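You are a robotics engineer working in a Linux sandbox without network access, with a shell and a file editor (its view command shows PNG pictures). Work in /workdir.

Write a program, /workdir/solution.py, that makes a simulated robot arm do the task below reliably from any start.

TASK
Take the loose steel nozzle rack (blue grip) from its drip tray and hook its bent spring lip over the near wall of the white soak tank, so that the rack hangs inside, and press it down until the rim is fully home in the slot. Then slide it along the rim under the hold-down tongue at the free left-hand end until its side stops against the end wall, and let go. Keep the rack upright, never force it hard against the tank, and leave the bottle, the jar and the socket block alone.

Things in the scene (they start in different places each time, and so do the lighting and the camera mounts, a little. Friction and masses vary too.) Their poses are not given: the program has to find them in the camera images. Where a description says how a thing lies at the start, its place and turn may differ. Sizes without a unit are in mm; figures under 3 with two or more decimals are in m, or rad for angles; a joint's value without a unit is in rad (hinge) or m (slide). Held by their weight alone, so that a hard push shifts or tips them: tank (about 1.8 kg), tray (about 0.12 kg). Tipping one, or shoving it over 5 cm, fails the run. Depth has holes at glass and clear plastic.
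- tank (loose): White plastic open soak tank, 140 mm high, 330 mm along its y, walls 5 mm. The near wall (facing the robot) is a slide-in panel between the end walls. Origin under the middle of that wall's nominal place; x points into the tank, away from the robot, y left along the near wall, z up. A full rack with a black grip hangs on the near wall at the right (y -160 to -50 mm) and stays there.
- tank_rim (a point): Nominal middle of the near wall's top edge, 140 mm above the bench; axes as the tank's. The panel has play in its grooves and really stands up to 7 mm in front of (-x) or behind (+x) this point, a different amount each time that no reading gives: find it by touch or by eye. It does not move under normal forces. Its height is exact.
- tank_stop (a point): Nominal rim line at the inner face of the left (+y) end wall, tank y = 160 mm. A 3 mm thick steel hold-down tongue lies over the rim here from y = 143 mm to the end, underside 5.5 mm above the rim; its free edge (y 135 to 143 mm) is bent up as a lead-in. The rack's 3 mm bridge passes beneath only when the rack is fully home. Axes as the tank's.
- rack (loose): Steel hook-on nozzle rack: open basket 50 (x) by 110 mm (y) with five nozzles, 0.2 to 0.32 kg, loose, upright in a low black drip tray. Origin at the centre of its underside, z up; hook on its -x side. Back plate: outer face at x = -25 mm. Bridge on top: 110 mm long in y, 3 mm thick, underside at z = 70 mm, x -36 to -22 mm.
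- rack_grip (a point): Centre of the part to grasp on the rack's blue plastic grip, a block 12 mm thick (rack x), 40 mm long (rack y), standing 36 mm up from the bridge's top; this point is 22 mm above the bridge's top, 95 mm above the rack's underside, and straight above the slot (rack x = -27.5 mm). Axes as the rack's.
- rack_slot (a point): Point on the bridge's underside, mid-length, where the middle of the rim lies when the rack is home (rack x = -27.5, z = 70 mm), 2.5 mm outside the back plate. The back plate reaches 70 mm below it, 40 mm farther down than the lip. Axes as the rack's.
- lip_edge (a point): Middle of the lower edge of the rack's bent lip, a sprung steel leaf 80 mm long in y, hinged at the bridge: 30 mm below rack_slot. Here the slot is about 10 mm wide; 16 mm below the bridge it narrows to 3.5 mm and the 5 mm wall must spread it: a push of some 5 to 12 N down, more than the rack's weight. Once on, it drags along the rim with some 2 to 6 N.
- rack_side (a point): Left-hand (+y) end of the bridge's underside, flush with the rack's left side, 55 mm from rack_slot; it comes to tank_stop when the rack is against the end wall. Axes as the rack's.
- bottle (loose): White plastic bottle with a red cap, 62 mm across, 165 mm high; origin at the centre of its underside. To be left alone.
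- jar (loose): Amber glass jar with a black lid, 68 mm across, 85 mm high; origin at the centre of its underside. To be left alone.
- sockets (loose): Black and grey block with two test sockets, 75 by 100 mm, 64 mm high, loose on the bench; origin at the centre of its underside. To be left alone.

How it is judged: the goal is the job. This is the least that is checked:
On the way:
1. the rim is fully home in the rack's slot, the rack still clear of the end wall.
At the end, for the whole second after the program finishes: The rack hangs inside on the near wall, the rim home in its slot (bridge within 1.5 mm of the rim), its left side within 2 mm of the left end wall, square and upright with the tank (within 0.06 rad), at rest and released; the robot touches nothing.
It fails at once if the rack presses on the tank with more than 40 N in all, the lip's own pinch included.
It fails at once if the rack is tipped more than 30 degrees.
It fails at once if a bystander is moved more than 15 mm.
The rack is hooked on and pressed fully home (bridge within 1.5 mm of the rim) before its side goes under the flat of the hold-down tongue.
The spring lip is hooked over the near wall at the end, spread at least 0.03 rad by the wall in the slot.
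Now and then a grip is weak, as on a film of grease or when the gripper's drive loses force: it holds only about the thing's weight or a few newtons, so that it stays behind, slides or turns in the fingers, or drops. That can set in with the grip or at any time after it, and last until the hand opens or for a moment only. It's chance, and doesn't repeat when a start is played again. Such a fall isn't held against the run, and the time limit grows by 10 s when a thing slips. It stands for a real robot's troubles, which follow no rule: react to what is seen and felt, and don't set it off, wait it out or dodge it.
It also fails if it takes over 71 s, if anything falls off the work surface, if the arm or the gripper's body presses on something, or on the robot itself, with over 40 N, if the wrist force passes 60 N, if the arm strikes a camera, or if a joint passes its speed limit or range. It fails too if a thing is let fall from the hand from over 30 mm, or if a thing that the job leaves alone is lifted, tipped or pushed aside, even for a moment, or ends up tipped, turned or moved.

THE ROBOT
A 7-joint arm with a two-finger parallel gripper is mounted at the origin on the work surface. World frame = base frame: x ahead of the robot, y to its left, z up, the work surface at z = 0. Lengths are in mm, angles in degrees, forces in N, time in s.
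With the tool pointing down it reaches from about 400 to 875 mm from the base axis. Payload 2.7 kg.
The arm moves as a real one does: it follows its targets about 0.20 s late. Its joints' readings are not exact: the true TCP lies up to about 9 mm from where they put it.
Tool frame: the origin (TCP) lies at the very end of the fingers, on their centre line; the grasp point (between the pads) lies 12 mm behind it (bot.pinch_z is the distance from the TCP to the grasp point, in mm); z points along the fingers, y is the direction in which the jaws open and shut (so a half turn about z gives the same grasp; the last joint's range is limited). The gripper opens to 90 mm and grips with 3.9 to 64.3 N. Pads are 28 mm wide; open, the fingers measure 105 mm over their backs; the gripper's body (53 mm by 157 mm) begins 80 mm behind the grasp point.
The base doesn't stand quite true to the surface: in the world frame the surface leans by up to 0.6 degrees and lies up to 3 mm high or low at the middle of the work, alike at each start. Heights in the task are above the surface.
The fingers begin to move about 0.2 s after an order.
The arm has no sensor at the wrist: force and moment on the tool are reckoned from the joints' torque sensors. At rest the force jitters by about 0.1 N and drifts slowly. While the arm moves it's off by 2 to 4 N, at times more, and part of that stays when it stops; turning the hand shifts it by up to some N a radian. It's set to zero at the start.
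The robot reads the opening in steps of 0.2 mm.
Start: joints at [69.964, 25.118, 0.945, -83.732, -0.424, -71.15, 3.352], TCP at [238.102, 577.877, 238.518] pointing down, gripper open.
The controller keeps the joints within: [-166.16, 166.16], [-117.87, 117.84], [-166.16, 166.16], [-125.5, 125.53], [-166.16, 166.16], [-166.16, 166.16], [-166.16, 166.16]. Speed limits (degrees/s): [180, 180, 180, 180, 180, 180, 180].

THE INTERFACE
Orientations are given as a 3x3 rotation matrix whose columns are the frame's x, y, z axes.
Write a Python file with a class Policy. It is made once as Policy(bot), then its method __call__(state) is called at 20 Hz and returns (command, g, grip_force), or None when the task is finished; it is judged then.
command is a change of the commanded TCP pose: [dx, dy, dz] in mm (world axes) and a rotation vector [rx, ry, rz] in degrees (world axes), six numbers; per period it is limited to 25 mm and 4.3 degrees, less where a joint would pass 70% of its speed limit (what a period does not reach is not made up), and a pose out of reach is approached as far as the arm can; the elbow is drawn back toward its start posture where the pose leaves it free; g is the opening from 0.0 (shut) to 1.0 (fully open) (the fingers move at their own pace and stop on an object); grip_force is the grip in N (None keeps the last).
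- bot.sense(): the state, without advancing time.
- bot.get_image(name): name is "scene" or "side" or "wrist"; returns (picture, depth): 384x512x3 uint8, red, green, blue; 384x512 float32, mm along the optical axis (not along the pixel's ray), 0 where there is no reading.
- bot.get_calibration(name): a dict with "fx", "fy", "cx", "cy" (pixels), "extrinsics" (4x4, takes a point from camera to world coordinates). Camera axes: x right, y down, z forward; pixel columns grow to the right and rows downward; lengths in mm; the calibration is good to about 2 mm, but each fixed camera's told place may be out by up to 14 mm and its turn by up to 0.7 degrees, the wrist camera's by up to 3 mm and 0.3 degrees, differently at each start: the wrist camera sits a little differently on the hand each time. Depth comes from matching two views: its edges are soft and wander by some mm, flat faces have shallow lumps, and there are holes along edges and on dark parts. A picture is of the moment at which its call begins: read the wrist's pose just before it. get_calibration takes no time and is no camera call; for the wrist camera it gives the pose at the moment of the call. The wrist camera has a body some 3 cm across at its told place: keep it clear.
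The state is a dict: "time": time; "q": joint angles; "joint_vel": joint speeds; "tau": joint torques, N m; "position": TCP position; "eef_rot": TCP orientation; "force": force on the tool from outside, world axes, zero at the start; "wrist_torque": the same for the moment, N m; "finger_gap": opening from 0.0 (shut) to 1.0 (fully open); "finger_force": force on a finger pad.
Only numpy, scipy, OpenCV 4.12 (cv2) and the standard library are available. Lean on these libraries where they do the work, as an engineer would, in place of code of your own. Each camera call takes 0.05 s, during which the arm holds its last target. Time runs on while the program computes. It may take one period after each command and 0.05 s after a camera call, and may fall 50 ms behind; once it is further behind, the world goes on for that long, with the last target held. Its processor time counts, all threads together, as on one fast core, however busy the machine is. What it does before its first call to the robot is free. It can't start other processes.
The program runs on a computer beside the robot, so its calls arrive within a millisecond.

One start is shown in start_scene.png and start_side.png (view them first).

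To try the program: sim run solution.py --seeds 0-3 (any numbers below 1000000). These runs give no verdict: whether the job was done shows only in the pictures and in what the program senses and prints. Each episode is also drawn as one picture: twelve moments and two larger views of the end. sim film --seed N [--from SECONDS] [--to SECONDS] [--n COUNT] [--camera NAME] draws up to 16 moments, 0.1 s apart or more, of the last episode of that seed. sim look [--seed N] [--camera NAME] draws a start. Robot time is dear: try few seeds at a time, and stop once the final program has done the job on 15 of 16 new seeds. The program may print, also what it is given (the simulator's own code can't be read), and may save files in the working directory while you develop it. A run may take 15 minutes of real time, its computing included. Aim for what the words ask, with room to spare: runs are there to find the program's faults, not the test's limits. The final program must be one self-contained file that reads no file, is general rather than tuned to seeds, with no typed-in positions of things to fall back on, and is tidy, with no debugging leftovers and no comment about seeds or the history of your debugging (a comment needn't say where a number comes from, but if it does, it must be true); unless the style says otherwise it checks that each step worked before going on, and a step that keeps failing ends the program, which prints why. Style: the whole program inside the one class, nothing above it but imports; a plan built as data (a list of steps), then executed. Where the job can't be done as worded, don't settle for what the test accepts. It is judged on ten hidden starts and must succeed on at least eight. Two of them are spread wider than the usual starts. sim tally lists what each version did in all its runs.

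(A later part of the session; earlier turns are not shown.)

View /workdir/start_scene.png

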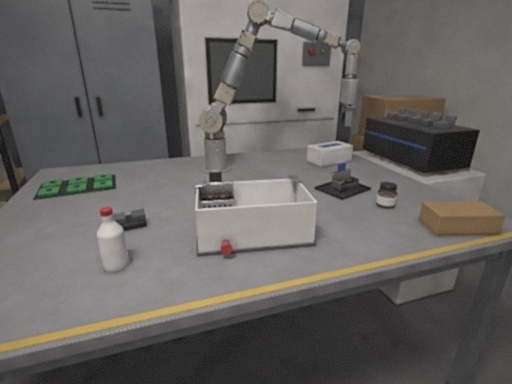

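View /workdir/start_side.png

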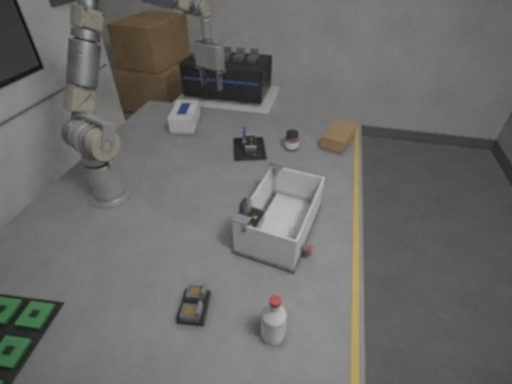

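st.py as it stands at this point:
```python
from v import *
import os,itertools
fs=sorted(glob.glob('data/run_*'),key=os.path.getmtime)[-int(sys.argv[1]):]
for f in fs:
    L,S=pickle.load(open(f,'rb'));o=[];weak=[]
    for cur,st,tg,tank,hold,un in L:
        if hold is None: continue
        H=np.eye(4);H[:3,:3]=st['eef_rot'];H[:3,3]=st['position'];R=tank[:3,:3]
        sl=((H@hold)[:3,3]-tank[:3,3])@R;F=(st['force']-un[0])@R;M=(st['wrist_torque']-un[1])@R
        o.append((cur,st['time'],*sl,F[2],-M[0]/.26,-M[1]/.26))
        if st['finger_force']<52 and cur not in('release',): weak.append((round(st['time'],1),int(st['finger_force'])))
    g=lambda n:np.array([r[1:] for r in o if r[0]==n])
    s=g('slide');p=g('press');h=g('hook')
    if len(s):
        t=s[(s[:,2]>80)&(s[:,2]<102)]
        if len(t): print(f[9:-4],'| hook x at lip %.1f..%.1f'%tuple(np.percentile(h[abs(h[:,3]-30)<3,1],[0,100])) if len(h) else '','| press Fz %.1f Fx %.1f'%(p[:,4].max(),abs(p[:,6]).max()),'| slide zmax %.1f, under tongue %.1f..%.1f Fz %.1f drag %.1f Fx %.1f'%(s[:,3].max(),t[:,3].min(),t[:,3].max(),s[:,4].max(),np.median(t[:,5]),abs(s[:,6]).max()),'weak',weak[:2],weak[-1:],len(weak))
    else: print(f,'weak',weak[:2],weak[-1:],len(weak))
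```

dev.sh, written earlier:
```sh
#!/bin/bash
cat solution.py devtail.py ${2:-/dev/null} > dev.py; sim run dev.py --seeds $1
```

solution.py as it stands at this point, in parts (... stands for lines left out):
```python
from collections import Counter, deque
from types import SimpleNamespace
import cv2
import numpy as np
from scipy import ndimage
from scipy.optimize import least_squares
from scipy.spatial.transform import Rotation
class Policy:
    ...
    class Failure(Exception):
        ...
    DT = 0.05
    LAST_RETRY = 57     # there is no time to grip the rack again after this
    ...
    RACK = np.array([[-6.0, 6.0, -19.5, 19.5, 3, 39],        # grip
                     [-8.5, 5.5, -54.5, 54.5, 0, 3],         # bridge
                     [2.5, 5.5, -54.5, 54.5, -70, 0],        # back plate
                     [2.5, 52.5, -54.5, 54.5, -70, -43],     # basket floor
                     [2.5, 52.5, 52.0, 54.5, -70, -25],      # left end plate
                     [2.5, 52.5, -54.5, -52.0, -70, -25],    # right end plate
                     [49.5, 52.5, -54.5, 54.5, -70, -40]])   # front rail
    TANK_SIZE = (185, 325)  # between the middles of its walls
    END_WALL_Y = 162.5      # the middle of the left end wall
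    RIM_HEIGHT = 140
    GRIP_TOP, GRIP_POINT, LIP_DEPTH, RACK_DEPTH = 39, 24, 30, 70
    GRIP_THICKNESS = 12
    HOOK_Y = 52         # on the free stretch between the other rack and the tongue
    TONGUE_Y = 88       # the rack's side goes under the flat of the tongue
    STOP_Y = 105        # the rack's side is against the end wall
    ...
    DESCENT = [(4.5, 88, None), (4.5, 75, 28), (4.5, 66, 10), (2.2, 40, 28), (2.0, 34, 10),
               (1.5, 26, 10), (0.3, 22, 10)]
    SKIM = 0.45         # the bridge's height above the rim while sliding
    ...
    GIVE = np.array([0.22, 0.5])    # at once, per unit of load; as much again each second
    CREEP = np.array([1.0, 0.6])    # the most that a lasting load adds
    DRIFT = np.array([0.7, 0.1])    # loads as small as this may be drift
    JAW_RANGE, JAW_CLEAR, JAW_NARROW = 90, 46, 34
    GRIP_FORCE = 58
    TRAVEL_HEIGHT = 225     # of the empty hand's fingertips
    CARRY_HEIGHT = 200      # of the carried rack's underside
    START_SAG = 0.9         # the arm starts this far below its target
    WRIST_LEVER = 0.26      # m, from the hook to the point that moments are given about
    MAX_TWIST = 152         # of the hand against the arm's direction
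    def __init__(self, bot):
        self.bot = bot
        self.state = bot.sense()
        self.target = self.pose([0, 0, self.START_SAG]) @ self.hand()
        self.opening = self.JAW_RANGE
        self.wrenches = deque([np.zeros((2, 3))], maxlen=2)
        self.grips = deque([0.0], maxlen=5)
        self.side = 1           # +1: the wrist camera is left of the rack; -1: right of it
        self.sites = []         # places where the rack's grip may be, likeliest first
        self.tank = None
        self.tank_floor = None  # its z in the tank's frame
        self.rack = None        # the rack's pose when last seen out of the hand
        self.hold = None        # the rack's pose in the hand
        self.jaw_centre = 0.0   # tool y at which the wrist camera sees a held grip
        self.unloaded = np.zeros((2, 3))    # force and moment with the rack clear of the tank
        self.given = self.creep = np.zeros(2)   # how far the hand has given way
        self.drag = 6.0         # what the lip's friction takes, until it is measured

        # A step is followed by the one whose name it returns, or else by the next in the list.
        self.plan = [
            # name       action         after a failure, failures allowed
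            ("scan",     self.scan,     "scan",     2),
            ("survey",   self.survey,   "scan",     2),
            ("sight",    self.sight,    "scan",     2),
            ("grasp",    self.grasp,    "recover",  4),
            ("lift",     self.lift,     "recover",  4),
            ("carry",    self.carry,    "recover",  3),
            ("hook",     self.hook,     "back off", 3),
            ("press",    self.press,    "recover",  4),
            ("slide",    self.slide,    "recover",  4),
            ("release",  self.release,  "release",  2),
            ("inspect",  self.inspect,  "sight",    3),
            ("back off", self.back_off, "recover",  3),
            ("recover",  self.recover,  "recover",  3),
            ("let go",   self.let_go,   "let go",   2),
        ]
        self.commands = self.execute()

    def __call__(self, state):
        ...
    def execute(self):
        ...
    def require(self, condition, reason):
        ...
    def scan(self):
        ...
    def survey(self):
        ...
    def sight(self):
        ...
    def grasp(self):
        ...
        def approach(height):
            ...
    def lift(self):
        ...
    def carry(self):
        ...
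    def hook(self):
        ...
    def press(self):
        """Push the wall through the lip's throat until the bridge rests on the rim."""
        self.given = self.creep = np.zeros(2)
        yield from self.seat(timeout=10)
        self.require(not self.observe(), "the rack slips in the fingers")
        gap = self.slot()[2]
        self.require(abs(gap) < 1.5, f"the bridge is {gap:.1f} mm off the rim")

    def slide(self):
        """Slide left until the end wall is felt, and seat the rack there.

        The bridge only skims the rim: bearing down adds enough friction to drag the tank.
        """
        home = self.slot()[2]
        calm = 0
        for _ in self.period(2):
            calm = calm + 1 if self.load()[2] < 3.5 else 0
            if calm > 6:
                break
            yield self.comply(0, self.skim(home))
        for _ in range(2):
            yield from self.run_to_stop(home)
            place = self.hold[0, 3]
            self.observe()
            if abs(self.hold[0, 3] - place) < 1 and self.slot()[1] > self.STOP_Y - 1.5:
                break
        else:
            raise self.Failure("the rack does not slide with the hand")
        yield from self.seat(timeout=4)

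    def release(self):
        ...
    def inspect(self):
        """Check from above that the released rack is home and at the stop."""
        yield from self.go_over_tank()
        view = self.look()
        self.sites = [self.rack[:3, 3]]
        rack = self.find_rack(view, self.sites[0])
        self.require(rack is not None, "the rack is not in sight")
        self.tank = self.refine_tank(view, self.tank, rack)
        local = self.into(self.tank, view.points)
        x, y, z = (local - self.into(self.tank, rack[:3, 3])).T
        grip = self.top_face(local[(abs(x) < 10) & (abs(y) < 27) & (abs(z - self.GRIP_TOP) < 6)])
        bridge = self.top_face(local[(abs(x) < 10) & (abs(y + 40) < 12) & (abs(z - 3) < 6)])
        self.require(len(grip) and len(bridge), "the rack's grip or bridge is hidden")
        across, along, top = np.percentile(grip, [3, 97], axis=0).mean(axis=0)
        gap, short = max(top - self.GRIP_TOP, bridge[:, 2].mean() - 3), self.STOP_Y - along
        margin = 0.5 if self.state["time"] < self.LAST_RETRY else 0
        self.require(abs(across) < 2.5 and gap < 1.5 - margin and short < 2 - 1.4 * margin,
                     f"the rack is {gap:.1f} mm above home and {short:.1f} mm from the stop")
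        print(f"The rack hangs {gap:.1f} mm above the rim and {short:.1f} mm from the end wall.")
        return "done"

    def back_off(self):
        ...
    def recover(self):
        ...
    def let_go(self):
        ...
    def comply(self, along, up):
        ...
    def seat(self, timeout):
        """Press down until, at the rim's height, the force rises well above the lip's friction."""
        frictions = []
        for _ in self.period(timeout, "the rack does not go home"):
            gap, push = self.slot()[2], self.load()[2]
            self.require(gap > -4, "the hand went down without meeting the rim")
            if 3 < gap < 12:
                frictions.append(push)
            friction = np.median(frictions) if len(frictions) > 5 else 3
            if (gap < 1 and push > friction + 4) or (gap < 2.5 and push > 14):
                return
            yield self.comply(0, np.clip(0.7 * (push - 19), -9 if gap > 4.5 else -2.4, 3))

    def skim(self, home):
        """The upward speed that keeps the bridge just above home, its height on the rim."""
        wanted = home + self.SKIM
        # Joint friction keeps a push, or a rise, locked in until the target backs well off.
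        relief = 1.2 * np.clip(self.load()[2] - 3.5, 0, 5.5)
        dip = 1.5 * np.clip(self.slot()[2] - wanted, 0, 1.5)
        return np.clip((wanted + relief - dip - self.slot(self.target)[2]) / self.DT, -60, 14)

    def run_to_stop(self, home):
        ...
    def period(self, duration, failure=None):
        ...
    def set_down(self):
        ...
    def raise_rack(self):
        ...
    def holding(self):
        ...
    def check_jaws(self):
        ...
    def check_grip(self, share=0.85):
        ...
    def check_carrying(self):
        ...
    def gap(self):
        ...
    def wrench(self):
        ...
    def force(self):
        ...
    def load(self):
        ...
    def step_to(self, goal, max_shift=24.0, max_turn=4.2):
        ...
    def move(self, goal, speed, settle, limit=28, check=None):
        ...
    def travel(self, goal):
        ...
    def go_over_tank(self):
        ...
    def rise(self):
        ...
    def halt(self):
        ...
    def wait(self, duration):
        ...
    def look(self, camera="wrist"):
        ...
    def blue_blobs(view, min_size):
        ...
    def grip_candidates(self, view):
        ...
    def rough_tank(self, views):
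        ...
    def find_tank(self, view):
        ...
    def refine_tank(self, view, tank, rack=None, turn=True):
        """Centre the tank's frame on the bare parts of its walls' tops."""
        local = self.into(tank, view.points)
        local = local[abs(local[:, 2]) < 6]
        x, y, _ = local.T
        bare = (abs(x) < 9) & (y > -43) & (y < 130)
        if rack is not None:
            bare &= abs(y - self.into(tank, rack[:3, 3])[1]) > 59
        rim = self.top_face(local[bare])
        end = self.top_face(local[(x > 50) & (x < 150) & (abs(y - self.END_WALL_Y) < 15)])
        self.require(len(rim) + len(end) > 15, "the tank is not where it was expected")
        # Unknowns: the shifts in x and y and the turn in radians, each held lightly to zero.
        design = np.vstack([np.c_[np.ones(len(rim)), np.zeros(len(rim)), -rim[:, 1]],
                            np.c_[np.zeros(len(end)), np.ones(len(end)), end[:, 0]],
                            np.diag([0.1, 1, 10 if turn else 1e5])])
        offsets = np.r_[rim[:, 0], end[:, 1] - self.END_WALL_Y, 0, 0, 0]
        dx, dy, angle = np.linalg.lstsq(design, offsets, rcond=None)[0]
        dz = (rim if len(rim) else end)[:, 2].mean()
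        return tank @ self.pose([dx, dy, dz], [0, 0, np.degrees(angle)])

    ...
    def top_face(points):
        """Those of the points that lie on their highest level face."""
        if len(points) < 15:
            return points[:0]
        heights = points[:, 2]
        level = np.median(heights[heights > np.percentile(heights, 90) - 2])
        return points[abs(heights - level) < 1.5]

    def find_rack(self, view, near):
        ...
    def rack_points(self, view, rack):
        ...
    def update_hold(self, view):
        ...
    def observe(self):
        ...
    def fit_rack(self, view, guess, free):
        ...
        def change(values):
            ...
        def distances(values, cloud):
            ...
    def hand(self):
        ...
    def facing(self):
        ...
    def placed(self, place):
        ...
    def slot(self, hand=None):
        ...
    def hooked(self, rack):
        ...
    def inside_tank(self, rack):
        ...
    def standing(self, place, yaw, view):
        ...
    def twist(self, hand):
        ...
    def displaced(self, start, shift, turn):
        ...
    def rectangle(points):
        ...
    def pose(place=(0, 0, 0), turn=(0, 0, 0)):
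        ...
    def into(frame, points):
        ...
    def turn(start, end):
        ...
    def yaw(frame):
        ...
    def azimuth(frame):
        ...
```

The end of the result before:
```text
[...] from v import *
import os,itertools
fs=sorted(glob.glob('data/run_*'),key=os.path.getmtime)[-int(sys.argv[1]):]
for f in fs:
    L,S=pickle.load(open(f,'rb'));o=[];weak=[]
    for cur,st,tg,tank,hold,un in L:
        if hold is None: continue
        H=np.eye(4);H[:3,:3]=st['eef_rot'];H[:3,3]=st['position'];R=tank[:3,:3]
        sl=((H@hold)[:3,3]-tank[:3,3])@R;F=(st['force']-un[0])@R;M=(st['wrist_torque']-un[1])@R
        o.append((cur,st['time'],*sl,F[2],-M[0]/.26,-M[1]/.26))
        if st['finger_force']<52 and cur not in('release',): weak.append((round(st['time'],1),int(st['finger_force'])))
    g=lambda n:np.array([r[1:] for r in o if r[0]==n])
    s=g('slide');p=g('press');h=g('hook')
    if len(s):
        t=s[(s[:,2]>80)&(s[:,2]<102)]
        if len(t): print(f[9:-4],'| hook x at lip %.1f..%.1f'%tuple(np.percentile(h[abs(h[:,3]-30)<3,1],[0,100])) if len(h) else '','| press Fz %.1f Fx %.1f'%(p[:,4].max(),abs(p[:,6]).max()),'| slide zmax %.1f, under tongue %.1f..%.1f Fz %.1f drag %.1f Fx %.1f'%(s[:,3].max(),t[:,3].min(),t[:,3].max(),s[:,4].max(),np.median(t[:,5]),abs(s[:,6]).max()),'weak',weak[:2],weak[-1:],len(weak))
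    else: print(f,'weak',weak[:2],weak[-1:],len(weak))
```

```bash
cd /workdir && cp solution.py sol_v1.py && cat > p1.py <<'EOF'
exec(open('ed.py').read())
rep('''        bare = (abs(x) < 9) & (y > -43) & (y < 130)''','''        bare = (abs(x) < 9) & (y > -40) & (y < 130)''')
rep('''        self.require(len(rim) + len(end) > 15, "the tank''','''        if len(end) < 60 or end[:, 1].std() > 2.5:      # stray points: the end wall is hidden
            end = end[:0]
        self.require(len(rim) + len(end) > 15, "the tank''')
rep('''        """Those of the points that lie on their highest level face."""
        if len(points) < 15:
            return points[:0]
        heights = points[:, 2]
        level = np.median(heights[heights > np.percentile(heights, 90) - 2])
        return points[abs(heights - level) < 1.5]''','''        """Those of the points that lie on their best-seen level face."""
        if len(points) < 15:
            return points[:0]
        heights = np.sort(points[:, 2])
        crowding = np.searchsorted(heights, heights + 1) - np.searchsorted(heights, heights - 1)
        level = np.median(heights[abs(heights - heights[crowding.argmax()]) < 1.5])
        return points[abs(points[:, 2] - level) < 1.5]''')
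rep('''        self.tank = self.refine_tank(view, self.tank, rack)
        local''','''        for _ in range(2):
            self.tank = self.refine_tank(view, self.tank, rack)
        local''')
rep('''        self.require(abs(across) < 2.5 and gap < 1.5 - margin and short < 2 - 1.4 * margin,''','''        self.require(abs(across) < 2.5 and abs(gap) < 1.5 - margin and short < 2 - 1.4 * margin,''')
rep('''        self.given = self.creep = np.zeros(2)
        yield from self.seat(timeout=10)''','''        self.given = self.creep = np.zeros(2)
        self.observe()
        yield from self.seat(timeout=10)''')
rep('''            if (gap < 1 and push > friction + 4) or (gap < 2.5 and push > 14):
                return
            yield self.comply(0, np.clip(0.7 * (push - 19), -9 if gap > 4.5 else -2.4, 3))''','''            if gap < 9 and push > friction + (4 if gap < 1 else 8):
                return
            yield self.comply(0, np.clip(0.7 * (push - 18), -9 if gap > 4.5 else -2.4, 3))''')
save()
EOF
python3 p1.py; cat t7.py; ls -t data | head -30; cat v.py
```

```text
from rp import *
import os
for f in sorted(glob.glob('data/run_*')):
    L,S,b,p=mk(f[9:-4]);p.tank=None;vs=[]
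    for s in S[:2]:
        b.s=s;vs.append(p.look(s[1]))
    t=time.process_time();T=p.rough_tank(vs);t=time.process_time()-t
    c=sorted([(round(a,1),int(x[0]),int(x[1])) for v in vs for a,x in p.grip_candidates(v)])[::-1]
    p.tank=T;b.s=S[2];v=p.look();T2=p.find_tank(v);q=p.into(T2,v.points);top=abs(q[:,2])<2
    print(f[9:-4].ljust(8),'%.2f'%t,sh(np.linalg.inv(T2)@T)[[0,1,5]],'far %.0f h %.1f'%(np.median(q[top&(q[:,0]>100)&(abs(q[:,1]-60)<60),0]),np.median(v.heights[top&(abs(q[:,0])<3)])),c)
run_645_-8.pkl
run_554_84.pkl
run_492_75.pkl
run_550_-25.pkl
run_546_-70.pkl
run_597_-34.pkl
run_581_-72.pkl
run_592_103.pkl
run_583_-34.pkl
run_564_-13.pkl
run_570_-59.pkl
run_535_-75.pkl
run_468_-25.pkl
run_546_-25.pkl
run_570_38.pkl
run_487_111.pkl
run_504_12.pkl
run_520_-34.pkl
run_480_-65.pkl
run_576_-80.pkl
run_495_26.pkl
p1_-1_1799219219.pkl
start_1799219105.528.pkl
start_1799219105.324.pkl
start_1799219105.294.pkl
start_1799219101.397.pkl
start_1799219101.326.pkl
start_1799219101.233.pkl
start_1799219101.180.pkl
start_1799219097.120.pkl
from util import *
import sys
from scipy.spatial.transform import Rotation as Rot
def load(tag): return pickle.load(open(f'data/run_{tag}.pkl','rb'))
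def pics(tag,idx=None,crop=(60,290,130,380),sc=1.5,n=5):
    L,S=load(tag);S=[s for s in S if s[1]=='wrist']
    if idx is not None: S=[S[i] for i in idx if i<len(S)]
    im=[]
    for cur,_,c,r,d,st in S:
        a=cv2.resize(r[crop[0]:crop[1],crop[2]:crop[3],::-1],None,fx=sc,fy=sc,interpolation=cv2.INTER_CUBIC);cv2.putText(a,f'{cur} {st["time"]:.1f}',(4,16),0,.55,(0,255,255),1);im.append(a)
    while len(im)%n: im.append(im[0]*0)
    cv2.imwrite('m.png',np.vstack([np.hstack(im[i:i+n]) for i in range(0,len(im),n)]))
def trace(tag,t0,t1,k=1):
    L,S=load(tag)
    for cur,st,tg,tank,hold,un in L[::k]:
        if t0<=st['time']<=t1:
            H=np.eye(4);H[:3,:3]=st['eef_rot'];H[:3,3]=st['position'];R=tank[:3,:3]
            sl=((H@(hold if hold is not None else np.eye(4)))[:3,3]-tank[:3,3])@R
            print('%.2f %-7s'%(st['time'],cur),'slot',sl,'err',(st['position']-tg[:3,3])@R,'rot',Rot.from_matrix(H[:3,:3]@tg[:3,:3].T).as_rotvec(degrees=True)@R,'F',(st['force']-un[0])@R,'M',(st['wrist_torque']-un[1])@R,'%.1f %.1f'%(st['finger_gap']*90,st['finger_force']))
```

```bash
cd /workdir && cat > p2.py <<'EOF'
exec(open('ed.py').read())
rep('''        self.observe()
        yield from self.seat(timeout=10)''','''        if self.observe():      # square the rack up again
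            yield from self.move(self.placed(self.slot()), speed=20, settle=0.2, limit=12,
                                 check=self.check_grip)
        yield from self.seat(timeout=10)''')
save()
EOF
python3 p2.py; python3 -c "
from v import *
L,S=load('554_84')
t=[l[1]['time'] for l in L if l[0]=='slide'];print(t[0],t[-1])
trace('554_84',t[0]-0.5,t[-1],4)
L,S=load('645_-8')
t=[l[1]['time'] for l in L if l[0]=='slide'];print(t[0],t[-1])
trace('645_-8',t[0]-0.5,t[0]+7,4)
"
```

```text
34.875 42.875
34.52 press   slot [ 0.35 52.08  0.4 ] err [0.2  0.31 0.78] rot [-0.12 -0.01  0.09] F [ 0.57 -2.71  4.39] M [-0.38 -0.04 -0.28] 11.9 57.9
34.73 press   slot [ 0.34 52.06  0.38] err [0.24 0.3  1.24] rot [-0.13 -0.01  0.05] F [ 0.54 -2.79  5.98] M [-0.39  0.04 -0.24] 11.9 57.9
34.98 slide   slot [ 0.79 52.22 -0.01] err [0.49 0.29 0.07] rot [-0.13 -0.01  0.07] F [-0.61 -2.89  7.1 ] M [-0.43  0.27 -0.25] 11.9 57.9
35.17 slide   slot [ 0.79 52.24 -0.01] err [ 0.44  0.31 -2.73] rot [-0.13 -0.02  0.09] F [-0.4  -2.87  6.74] M [-0.41  0.22 -0.26] 11.9 57.9
35.38 slide   slot [ 0.79 52.22 -0.  ] err [ 0.44  0.29 -4.23] rot [-0.13 -0.02  0.09] F [-0.26 -2.89  6.68] M [-0.4   0.23 -0.21] 11.9 57.9
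35.58 slide   slot [ 0.72 52.24 -0.  ] err [-0.05  0.31 -2.52] rot [-0.14 -0.    0.1 ] F [ 1.78 -2.2   5.19] M [-0.3  -0.24 -0.26] 11.9 57.9
35.77 slide   slot [ 0.73 52.23  0.01] err [-0.05  0.3  -2.61] rot [-0.14 -0.    0.1 ] F [ 1.62 -2.22  5.38] M [-0.29 -0.21 -0.27] 11.9 57.9
35.98 slide   slot [ 0.71 52.22 -0.01] err [-0.07  0.29 -2.62] rot [-0.14  0.    0.1 ] F [ 1.45 -2.28  5.34] M [-0.29 -0.22 -0.26] 11.9 57.9
36.17 slide   slot [ 0.73 52.22  0.02] err [-0.05  0.29 -2.7 ] rot [-0.14 -0.    0.08] F [ 1.54 -2.35  5.33] M [-0.25 -0.19 -0.21] 11.9 57.9
36.38 slide   slot [ 0.72 52.23  0.01] err [-0.06  0.29 -2.66] rot [-0.14 -0.    0.09] F [ 1.56 -2.34  5.37] M [-0.29 -0.18 -0.2 ] 11.9 57.9
36.58 slide   slot [ 0.71 52.23  0.  ] err [-0.08  0.3  -2.68] rot [-0.14 -0.    0.11] F [ 1.49 -2.3   5.33] M [-0.26 -0.17 -0.21] 11.9 57.9
36.77 slide   slot [ 0.7  52.22 -0.01] err [-0.08  0.29 -2.72] rot [-0.14  0.    0.1 ] F [ 1.34 -2.32  5.54] M [-0.27 -0.13 -0.21] 11.9 57.9
36.98 slide   slot [ 0.69 52.24 -0.  ] err [-0.08  0.08 -2.81] rot [-0.14  0.    0.12] F [ 1.34 -2.22  5.46] M [-0.28 -0.15 -0.23] 11.9 57.9
37.17 slide   slot [ 0.69 52.23 -0.  ] err [-0.03 -1.29 -3.17] rot [-0.14  0.    0.06] F [ 0.94 -2.23  5.8 ] M [-0.27 -0.07 -0.17] 11.9 57.9
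37.38 slide   slot [ 0.58 52.53  0.  ] err [-0.17 -3.53 -3.33] rot [-0.15  0.   -0.05] F [ 1.66 -6.73  5.72] M [-0.96 -0.12 -0.08] 11.9 57.9
37.58 slide   slot [ 0.28 54.02  0.01] err [-0.75 -5.24 -2.54] rot [-0.15 -0.   -0.09] F [ 2.48 -6.7   5.36] M [-0.97 -0.33 -0.14] 11.9 57.9
37.77 slide   slot [-0.08 56.51  0.02] err [-1.13 -5.96 -0.41] rot [-0.15 -0.01 -0.18] F [ 2.2  -6.8   3.29] M [-0.62 -0.31 -0.02] 11.9 57.9
37.98 slide   slot [-0.05 59.05 -0.02] err [-0.61 -6.62 -3.25] rot [-0.15 -0.03 -0.3 ] F [ 0.17 -8.05  7.33] M [-0.75  0.15  0.11] 11.9 57.9
38.17 slide   slot [-0.11 61.87 -0.01] err [-1.25 -7.   -0.44] rot [-0.15 -0.05 -0.37] F [ 2.75 -7.71  2.94] M [-0.44 -0.27  0.2 ] 11.9 57.9
38.38 slide   slot [-0.09 64.28 -0.04] err [-0.72 -7.79 -3.27] rot [-0.16 -0.01 -0.49] F [ 1.52 -8.25  6.2 ] M [-0.52  0.25  0.43] 11.9 57.9
38.58 slide   slot [-0.11 67.09 -0.04] err [-1.1  -8.18 -0.47] rot [-0.16 -0.02 -0.43] F [ 1.99 -7.9   4.94] M [-0.6  -0.03  0.22] 11.9 57.9
38.77 slide   slot [-0.11 69.75 -0.04] err [-0.71 -8.72 -3.27] rot [-0.17 -0.01 -0.53] F [ 0.7  -7.75  6.6 ] M [-0.6   0.2   0.28] 11.9 57.9
38.98 slide   slot [-0.12 72.7  -0.03] err [-1.18 -8.97 -0.46] rot [-0.17 -0.02 -0.68] F [ 2.93 -8.03  3.75] M [-0.46 -0.01  0.54] 11.9 57.9
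39.17 slide   slot [-0.13 75.2  -0.05] err [-0.66 -9.67 -3.28] rot [-0.19  0.01 -0.6 ] F [-0.04 -8.36  6.98] M [-0.58  0.29  0.31] 11.9 57.9
39.38 slide   slot [-0.14 78.2   0.  ] err [-1.18 -9.87 -0.43] rot [-0.19  0.01 -0.74] F [ 2.8  -8.13  2.49] M [-0.66 -0.11  0.44] 11.9 57.9
39.58 slide   slot [-0.13 81.98 -0.05] err [-0.68 -9.29 -3.26] rot [-0.16  0.05 -0.69] F [ 0.82 -8.1   6.08] M [-0.56  0.37  0.46] 11.9 57.9
39.77 slide   slot [-0.13 86.08  0.03] err [-1.23 -8.38 -0.4 ] rot [-0.16  0.06 -0.58] F [ 3.69 -7.17  0.59] M [-0.64 -0.07  0.36] 11.9 57.9
39.98 slide   slot [ 0.19 92.62 -0.05] err [-0.46 -4.98 -0.48] rot [-0.11  0.11 -0.21] F [ 0.65 -7.87  2.48] M [-0.44  0.3   0.28] 11.9 57.9
40.17 slide   slot [ 0.3  96.96 -0.05] err [-0.29 -2.92 -0.48] rot [-0.1   0.08 -0.06] F [ 0.62 -7.88  1.69] M [-0.46  0.4   0.25] 11.9 57.9
40.38 slide   slot [ 0.33 99.76 -0.03] err [-0.27 -1.61 -0.47] rot [-0.09  0.07 -0.02] F [ 0.4  -7.08 -0.58] M [-0.28  0.29  0.16] 11.9 57.9
40.58 slide   slot [  0.38 101.51  -0.  ] err [-0.24 -0.89 -0.44] rot [-0.09  0.06 -0.03] F [ 0.51 -6.97 -2.03] M [-0.1   0.32  0.24] 11.9 57.9
40.77 slide   slot [  0.39 102.72   0.  ] err [-0.18 -0.68 -0.43] rot [-0.09  0.06 -0.  ] F [-0.09 -7.09 -3.05] M [-0.02  0.31  0.21] 11.9 57.9
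40.98 slide   slot [  0.41 103.77   0.03] err [-0.12 -0.63 -0.4 ] rot [-0.09  0.06  0.04] F [-0.47 -6.78 -3.97] M [-0.03  0.31  0.14] 11.9 57.9
41.17 slide   slot [  0.4  104.86   0.07] err [-0.09 -0.54 -0.37] rot [-0.09  0.05  0.04] F [-0.44 -5.93 -4.31] M [-0.15  0.37  0.11] 11.9 57.9
41.38 slide   slot [  0.39 105.91   0.12] err [-0.06 -0.5  -0.31] rot [-0.09  0.04  0.06] F [-0.83 -5.87 -4.95] M [-0.08  0.36  0.05] 11.9 57.9
41.62 slide   slot [  1.13 116.44   0.48] err [-0.01  0.46  0.16] rot [-0.08  0.04  0.01] F [-1.03 -5.81 -5.05] M [0.   0.41 0.13] 11.9 57.9
41.83 slide   slot [  1.14 116.71   0.45] err [-0.    0.73  0.61] rot [-0.08  0.03  0.04] F [-0.8  -6.   -4.29] M [0.02 0.34 0.08] 11.9 57.9
42.02 slide   slot [  1.09 116.87   0.28] err [-0.1   0.89  0.92] rot [-0.09  0.05  0.09] F [-0.52 -5.47 -2.7 ] M [ 0.03  0.31 -0.  ] 11.9 57.9
42.23 slide   slot [  1.08 116.89   0.2 ] err [0.05 0.91 1.32] rot [-0.1   0.06  0.1 ] F [-1.13 -6.52  0.89] M [-0.18  0.46 -0.02] 11.9 57.9
42.42 slide   slot [  1.06 116.88   0.16] err [0.12 0.9  1.76] rot [-0.1   0.06  0.07] F [-1.42 -7.54  3.22] M [-0.39  0.5   0.01] 11.9 57.9
42.62 slide   slot [  1.08 116.9    0.16] err [0.21 0.92 2.24] rot [-0.11  0.06  0.07] F [-1.49 -8.28  4.57] M [-0.47  0.52  0.  ] 11.9 57.9
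42.83 slide   slot [  1.08 116.9    0.17] err [0.32 0.92 2.73] rot [-0.11  0.06  0.08] F [-1.62 -8.82  6.14] M [-0.61  0.62  0.01] 11.9 57.9
24.525 44.225
24.12 press   slot [ 0.33 52.32  0.42] err [0.23 0.34 0.54] rot [-0.1   0.01 -0.02] F [-0.53  1.55  2.46] M [-0.24  0.11 -0.24] 11.9 58.0
24.32 press   slot [ 0.33 52.3   0.24] err [0.31 0.31 0.85] rot [-0.1   0.01 -0.03] F [-1.34  1.72  4.84] M [-0.2   0.26 -0.21] 11.9 58.0
24.52 slide   slot [ 0.47 52.25  0.09] err [0.54 0.3  0.49] rot [-0.1  -0.02 -0.04] F [-2.59  2.07  9.15] M [-0.15  0.46 -0.18] 11.9 58.0
24.77 slide   slot [ 0.46 52.25  0.08] err [ 0.67  0.31 -2.32] rot [-0.11 -0.03 -0.  ] F [-2.33  2.18  9.59] M [-0.15  0.43 -0.22] 11.9 58.0
24.98 slide   slot [ 0.47 52.28  0.08] err [ 0.58  0.33 -5.12] rot [-0.1  -0.03 -0.01] F [-1.73  2.02  8.94] M [-0.18  0.29 -0.19] 11.9 58.0
25.18 slide   slot [ 0.44 52.27  0.09] err [ 0.03  0.33 -4.9 ] rot [-0.1  -0.02 -0.02] F [1.39 1.52 6.73] M [-0.29 -0.44 -0.15] 11.9 58.0
25.38 slide   slot [-0.84 52.28  0.13] err [-1.8   0.34 -0.41] rot [-0.1   0.21  0.07] F [ 3.5   1.35 -1.11] M [-0.39 -0.74 -0.33] 11.9 58.0
25.57 slide   slot [-0.79 52.3   0.18] err [-1.5   0.28 -0.37] rot [-0.09  0.21  0.11] F [ 1.94  0.6  -4.18] M [-0.6  -0.35 -0.32] 11.9 58.0
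25.77 slide   slot [-0.77 52.33  0.36] err [-1.1  -0.75 -0.18] rot [-0.09  0.2   0.04] F [ 0.01  0.51 -3.83] M [-0.59  0.06 -0.23] 11.9 58.0
25.98 slide   slot [-0.63 52.75  0.49] err [-0.97 -2.57 -0.05] rot [-0.11  0.18 -0.04] F [-0.27 -0.7  -3.26] M [-0.91 -0.02 -0.17] 11.9 58.0
26.18 slide   slot [-0.43 54.47  0.61] err [-0.71 -4.    0.17] rot [-0.12  0.17  0.03] F [-0.57 -1.5  -2.41] M [-1.19  0.11 -0.32] 11.9 58.0
26.38 slide   slot [ 0.2  57.64  0.58] err [ 0.13 -4.03  0.11] rot [-0.12  0.09 -0.07] F [-1.98 -1.61 -2.16] M [-1.04  0.31 -0.34] 11.9 58.0
26.57 slide   slot [ 0.8  60.87  0.55] err [ 0.85 -4.    0.03] rot [-0.12  0.01  0.03] F [-2.02 -1.69 -1.87] M [-0.96  0.41 -0.42] 11.9 58.0
26.77 slide   slot [ 1.18 64.16  0.54] err [ 1.37 -3.91  0.  ] rot [-0.12 -0.03  0.02] F [-2.82 -0.92 -1.38] M [-0.92  0.48 -0.41] 11.9 58.0
26.98 slide   slot [ 1.46 67.37  0.53] err [ 1.76 -3.9  -0.01] rot [-0.12 -0.06 -0.03] F [-3.25 -0.34 -0.91] M [-0.88  0.47 -0.41] 11.9 58.0
27.18 slide   slot [ 1.45 70.33  0.12] err [ 1.44 -4.15 -0.42] rot [-0.13 -0.08 -0.02] F [-1.9  -2.03  2.2 ] M [-1.05  0.08 -0.3 ] 11.9 58.0
27.38 slide   slot [ 1.41 73.37  0.16] err [ 0.99 -4.3  -0.37] rot [-0.13 -0.1  -0.07] F [ 0.51 -2.04  0.01] M [-1.19 -0.48 -0.36] 11.9 58.0
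27.57 slide   slot [ 1.31 76.61  0.17] err [ 0.72 -4.26 -0.36] rot [-0.13 -0.1   0.01] F [ 1.11 -2.25 -1.21] M [-1.32 -0.45 -0.5 ] 11.9 58.0
27.77 slide   slot [ 1.34 79.92  0.2 ] err [ 0.71 -4.16 -0.33] rot [-0.13 -0.1  -0.06] F [-0.07 -1.63 -3.25] M [-1.57 -0.65 -0.29] 11.9 58.0
27.98 slide   slot [ 1.36 83.04  0.27] err [ 0.67 -4.23 -0.27] rot [-0.13 -0.11 -0.09] F [-0.4  -2.09 -4.34] M [-1.66 -0.69 -0.19] 11.9 58.0
28.18 slide   slot [ 1.24 85.94  0.33] err [ 0.06 -4.54 -0.2 ] rot [-0.14 -0.08 -0.06] F [ 2.   -2.7  -4.09] M [-1.78 -1.12 -0.26] 11.9 58.0
28.38 slide   slot [ 0.44 88.92  0.32] err [-0.63 -4.75 -0.22] rot [-0.15  0.05 -0.1 ] F [ 1.34 -2.93 -3.69] M [-1.56 -0.8  -0.32] 11.9 58.0
28.57 slide   slot [ 0.4  92.63  0.25] err [-0.69 -4.19 -0.29] rot [-0.12  0.06 -0.05] F [ 0.92 -3.17 -3.55] M [-1.49 -0.75 -0.28] 11.9 58.0
28.77 slide   slot [ 0.45 96.54  0.17] err [-0.53 -2.62 -0.37] rot [-0.09  0.06 -0.15] F [-0.27 -3.65 -2.2 ] M [-1.2  -0.7   0.04] 11.9 58.0
28.98 slide   slot [ 0.29 98.95  0.17] err [-0.66 -1.85 -0.37] rot [-0.08  0.09  0.03] F [ 0.12 -3.19 -1.41] M [-1.13 -0.56 -0.16] 11.9 58.0
29.18 slide   slot [  0.14 100.88   0.16] err [-0.86 -1.09 -0.39] rot [-0.08  0.11  0.05] F [-0.09 -2.98 -1.56] M [-1.24 -0.59 -0.19] 11.9 58.0
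29.38 slide   slot [  0.22 102.48   0.35] err [-0.44 -0.48 -0.19] rot [-0.08  0.11 -0.06] F [-2.16 -2.91 -2.17] M [-1.01 -0.17  0.04] 11.9 58.0
29.57 slide   slot [  0.26 103.49   0.41] err [-0.3  -0.48 -0.14] rot [-0.08  0.1  -0.05] F [-2.66 -2.74 -1.79] M [-0.98 -0.16  0.08] 11.9 58.0
29.77 slide   slot [  0.3  104.4    0.44] err [-0.26 -0.56 -0.1 ] rot [-0.08  0.1   0.01] F [-2.7  -2.66 -1.3 ] M [-0.91 -0.13  0.05] 11.9 58.0
29.98 slide   slot [  0.31 105.48   0.48] err [-0.23 -0.49 -0.06] rot [-0.08  0.09  0.02] F [-2.58 -3.01 -1.45] M [-0.93 -0.11  0.06] 11.9 58.0
30.23 slide   slot [  2.01 106.77   0.59] err [-0.24  0.38  0.22] rot [-0.08  0.09  0.11] F [-1.99 -2.62 -1.64] M [-0.97 -0.05 -0.13] 11.9 58.0
30.43 slide   slot [  1.99 107.35   0.59] err [-0.25  0.96  0.69] rot [-0.08  0.09  0.1 ] F [-1.82 -2.87 -1.67] M [-0.98 -0.05 -0.11] 11.9 58.0
30.62 slide   slot [  2.06 107.62   0.56] err [0.11 1.24 1.14] rot [-0.08  0.07  0.08] F [-3.65 -2.54 -1.43] M [-0.89  0.35 -0.03] 11.9 58.0
30.82 slide   slot [  2.76 108.07   0.54] err [1.11 1.68 1.61] rot [-0.06 -0.05  0.05] F [-4.91 -1.77 -0.36] M [-0.57  0.55  0.14] 11.9 58.0
31.02 slide   slot [  3.43 108.48   0.51] err [1.89 2.08 2.06] rot [-0.01 -0.16  0.01] F [-5.27 -1.71 -0.46] M [-0.62  0.51  0.16] 11.9 58.0
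31.23 slide   slot [  3.88 108.64   0.48] err [2.45 2.24 2.51] rot [ 0.02 -0.24  0.11] F [-4.84 -1.03  0.38] M [-0.47  0.55  0.  ] 11.9 58.0
31.43 slide   slot [  3.84 108.61   0.17] err [2.31 2.21 2.68] rot [ 0.03 -0.3   0.13] F [-3.86  2.38  7.6 ] M [ 0.06  0.4  -0.06] 11.9 58.0
```

```bash
cd /workdir && cat > p3.py <<'EOF'
exec(open('ed.py').read())
rep('''        wanted = home + self.SKIM
        # Joint friction keeps a push, or a rise, locked in until the target backs well off.
        relief = 1.2 * np.clip(self.load()[2] - 3.5, 0, 5.5)
        dip = 1.5 * np.clip(self.slot()[2] - wanted, 0, 1.5)
        return np.clip((wanted + relief - dip - self.slot(self.target)[2]) / self.DT, -60, 14)''','''        height, push = self.slot()[2] - home, self.load()[2]
        # Joint friction keeps a push, or a rise, locked in until the target backs well off.
        rubbing = height < 0.15 and push > 2
        self.easing = np.clip(self.easing + (2 if rubbing else -6) * self.DT, 0, 2.5)
        relief = 1.2 * np.clip(push - 3.5, 0, 5.5) + self.easing
        dip = 1.5 * np.clip(height - self.SKIM, 0, 1.5)
        wanted = home + self.SKIM + min(relief, 6.6) - dip
        return np.clip((wanted - self.slot(self.target)[2]) / self.DT, -60, 14)''')
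rep('''        self.drag = 6.0 ''','''        self.easing = 0.0       # how far the target is raised against a lasting rub on the rim
        self.drag = 6.0 ''')
rep('''        calm = 0
''','''        calm, self.easing = 0, 0.0
''')
save()
EOF
python3 p3.py; ./dev.sh 104,105,107 | grep -v -E 'drawn|printed' | cut -c1-230; python3 st.py 3
```

```text
seed 104: ran (33.4 s, 0.9 s of it while the program computed)
  peaks (forces smoothed over 0.04 s; joint_speed as a share of its limit): {'wrist_N': 9.43, 'joint_speed': 0.29}
      [0.1] scan tank [491.14  71.97 140.     0.     0.    -9.  ] side -1 sites [[531.0, -295.0, 101.0], [52.0, 620.0, 104.0]]
      [4.5] survey tank [492.49  75.46 140.56   0.16   0.8  -10.75] side -1 sites [[531.0, -295.0, 101.0], [52.0, 620.0, 104.0]]
      tag 492_75
      [7.1] sight rack [ 543.16 -289.58   71.5     0.47    0.58    9.8 ]
      [10.6] grasp hold [  0.07  -0.68 -11.82  -0.02   0.     0.  ] slot [ 119.1  -349.83  -66.61] load [-1.36  0.95  5.9   0.01] gap 11.9 ff 58
      [12.5] lift hold [  0.17  -0.61 -11.86   0.03  -0.     0.  ] slot [ 117.52 -349.62  115.07] load [ 0.08  0.77 -2.08 -0.22] gap 11.9 ff 58
      [15.7] carry hold [ -0.1   -0.72 -11.81   0.09  -0.     0.  ] slot [ 4.51 52.28 88.62] load [-0.01  1.08 -1.49 -0.18] gap 11.9 ff 58
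      [20.0] hook hold [ -0.1   -0.72 -11.81   0.09  -0.     0.  ] slot [ 0.92 52.38 23.49] load [ 0.13 -0.21  0.81 -0.01] gap 11.9 ff 58
      [23.6] press hold [  0.23  -0.66 -11.71   0.03  -0.     0.  ] slot [ 0.5  52.41  0.27] load [-0.97 -0.06  9.64  0.09] gap 11.9 ff 58
      [30.0] slide hold [  0.15  -0.82 -11.84  -0.13  -0.     0.  ] slot [  1.35 107.34   0.1 ] load [ 0.98 -3.09  7.25 -0.2 ] gap 11.9 ff 58
      [30.6] release
    The rack hangs 0.4 mm above the rim and 1.1 mm from the end wall.
      [32.0] inspect rel [  0.88 104.47   0.31   0.01   0.05   0.39] tank [492.83  78.81 140.43   0.15   0.8  -11.16]
seed 105: ran (33.91 s, 0.91 s of it while the program computed)
  peaks (forces smoothed over 0.04 s; joint_speed as a share of its limit): {'wrist_N': 22.12, 'joint_speed': 0.27}
      [0.1] scan tank [555.   77.5 140.    0.    0.    0. ] side -1 sites [[458.0, -326.0, 111.0], [67.0, 607.0, 96.0]]
      [4.3] survey tank [554.94  84.69 140.02   0.26   0.6    0.67] side -1 sites [[458.0, -326.0, 111.0], [67.0, 607.0, 96.0]]
      tag 554_84
      [7.1] sight rack [ 458.37 -315.99   72.61    0.45    0.39    8.14]
      [10.7] grasp hold [ -3.    -0.66 -11.88   0.13   0.    -0.  ] slot [-102.93 -400.85  -66.67] load [-2.59  3.47 16.11  0.  ] gap 11.9 ff 58
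      [12.6] lift hold [ -3.04  -0.73 -11.81   0.04   0.     0.  ] slot [-104.62 -400.45  114.01] load [ 0.17  0.93 -4.13  0.01] gap 11.9 ff 58
      [15.8] carry hold [ -3.12  -0.64 -11.79   0.08   0.     0.  ] slot [ 5.37 52.36 88.53] load [-0.21  0.06 -3.1  -0.01] gap 11.9 ff 58
      [20.1] hook hold [ -3.12  -0.64 -11.79   0.08   0.     0.  ] slot [ 1.11 52.33 23.5 ] load [ 0.42  0.2  -0.25 -0.04] gap 11.9 ff 58
      [23.7] press hold [ -3.03  -0.7  -11.82   0.14   0.     0.  ] slot [ 0.72 52.28  0.25] load [-0.71  0.    7.48 -0.24] gap 11.9 ff 58
      [30.5] slide hold [ -3.21  -0.82 -11.8   -0.02   0.     0.  ] slot [  1.03 107.14   0.2 ] load [ 0.74 -3.82  7.14 -0.18] gap 11.9 ff 58
      [31.1] release
    The rack hangs 0.1 mm above the rim and 0.7 mm from the end wall.
      [32.5] inspect rel [ -0.74 104.91   0.2    0.02   0.05   1.71] tank [554.27  86.94 140.06   0.26   0.6   -0.15]
seed 107: ran (51.05 s, 0.75 s of it while the program computed)
  peaks (forces smoothed over 0.04 s; joint_speed as a share of its limit): {'wrist_N': 14.97, 'joint_speed': 0.41}
      [0.1] scan tank [650.51 -12.17 140.     0.     0.     6.  ] side -1 sites [[319.0, -358.0, 88.0], [51.0, 609.0, 83.0]]
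      [3.8] survey tank [645.98  -8.34 137.52   0.25   0.42   7.06] side -1 sites [[319.0, -358.0, 88.0], [51.0, 609.0, 83.0]]
      tag 645_-8
      [7.0] sight rack [ 324.32 -351.37   72.18    0.18    0.36  -54.49]
      [11.1] grasp hold [ -0.99  -0.45 -10.95   0.12  -0.    -0.  ] slot [-363.17 -298.93  -66.46] load [ 0.42 -0.55  0.07 -0.06] gap 11.9 ff 7
      [11.3] lift hold [ -0.99  -0.45 -10.95   0.12  -0.    -0.  ] slot [-363.48 -298.63  -66.44] load [ 0.14 -0.46 -0.95 -0.11] gap 11.9 ff 6
    11.3 s: lift failed: the grip has gone weak
      [12.7] recover
      [15.8] grasp hold [ -1.21  -0.96 -12.27   0.     0.    -0.  ] slot [-363.63 -297.86  -66.41] load [-1.38  0.59  7.98  0.07] gap 11.9 ff 58
      [17.7] lift hold [ -1.28  -0.88 -12.31  -0.01   0.    -0.  ] slot [-365.4  -298.14  114.17] load [-0.49 -0.94 -3.46 -0.05] gap 11.9 ff 58
      [21.4] carry hold [ -1.35  -0.81 -12.36   0.01   0.    -0.  ] slot [ 4.87 52.35 88.42] load [-1.66 -0.09 -2.1  -0.19] gap 11.9 ff 58
      [25.7] hook hold [ -1.35  -0.81 -12.36   0.01   0.    -0.  ] slot [ 0.96 52.28 23.45] load [ 0.23 -0.06  0.04 -0.14] gap 11.9 ff 58
      [29.4] press hold [ -1.14  -0.83 -12.32   0.21   0.    -0.  ] slot [ 0.8  52.26  0.29] load [-2.42  0.02  7.83 -0.09] gap 11.9 ff 58
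      [36.3] slide hold [ -1.05  -0.93 -12.38  -0.13   0.    -0.  ] slot [  2.72 107.5    0.18] load [-4.05  2.62  7.74 -0.1 ] gap 11.9 ff 58
      [36.9] release
      [38.3] inspect rel [  0.2  102.08   0.17   0.03   0.02   0.58] tank [645.69  -2.8  137.62   0.25   0.42   6.81]
    38.3 s: inspect failed: the rack is 0.1 mm above home and 4.0 mm from the stop
      [39.2] sight rack [633.64  98.52 138.29   0.27   0.44   7.22]
      [42.5] grasp hold [ -1.44  -0.58 -12.47   0.02   0.     0.  ] slot [ -0.33 102.04   0.14] load [-2.36 -0.32  3.8  -0.12] gap 11.9 ff 58
      [43.1] press hold [ -1.25  -0.66 -12.43   0.1    0.     0.  ] slot [  0.69 101.95   0.17] load [-1.99  0.63  7.9  -0.19] gap 11.9 ff 58
      [47.6] slide hold [ -1.35  -0.57 -12.48  -0.07   0.     0.  ] slot [  2.32 108.07   0.11] load [-2.06 -3.62  8.84 -0.14] gap 11.9 ff 58
      [48.2] release
    The rack hangs 0.1 mm above the rim and -0.2 mm from the end wall.
      [49.6] inspect rel [  0.02 106.02   0.18   0.     0.04   0.51] tank [645.95  -0.67 137.61   0.24   0.42   6.51]
3 run
554_84 | hook x at lip 1.8..2.1 | press Fz 7.3 Fx 1.5 | slide zmax 1.8, under tongue 0.7..0.8 Fz 11.7 drag 2.9 Fx 4.0 weak [] [] 0
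492_75 | hook x at lip 1.8..2.1 | press Fz 9.9 Fx 1.7 | slide zmax 2.0, under tongue 0.6..0.8 Fz 13.6 drag 3.4 Fx 4.3 weak [] [] 0
645_-8 | hook x at lip 1.8..2.2 | press Fz 7.1 Fx 3.3 | slide zmax 1.0, under tongue 0.2..0.9 Fz 10.4 drag 0.4 Fx 4.6 weak [(11.1, 7), (11.2, 6)] [(12.0, 6)] 18
```

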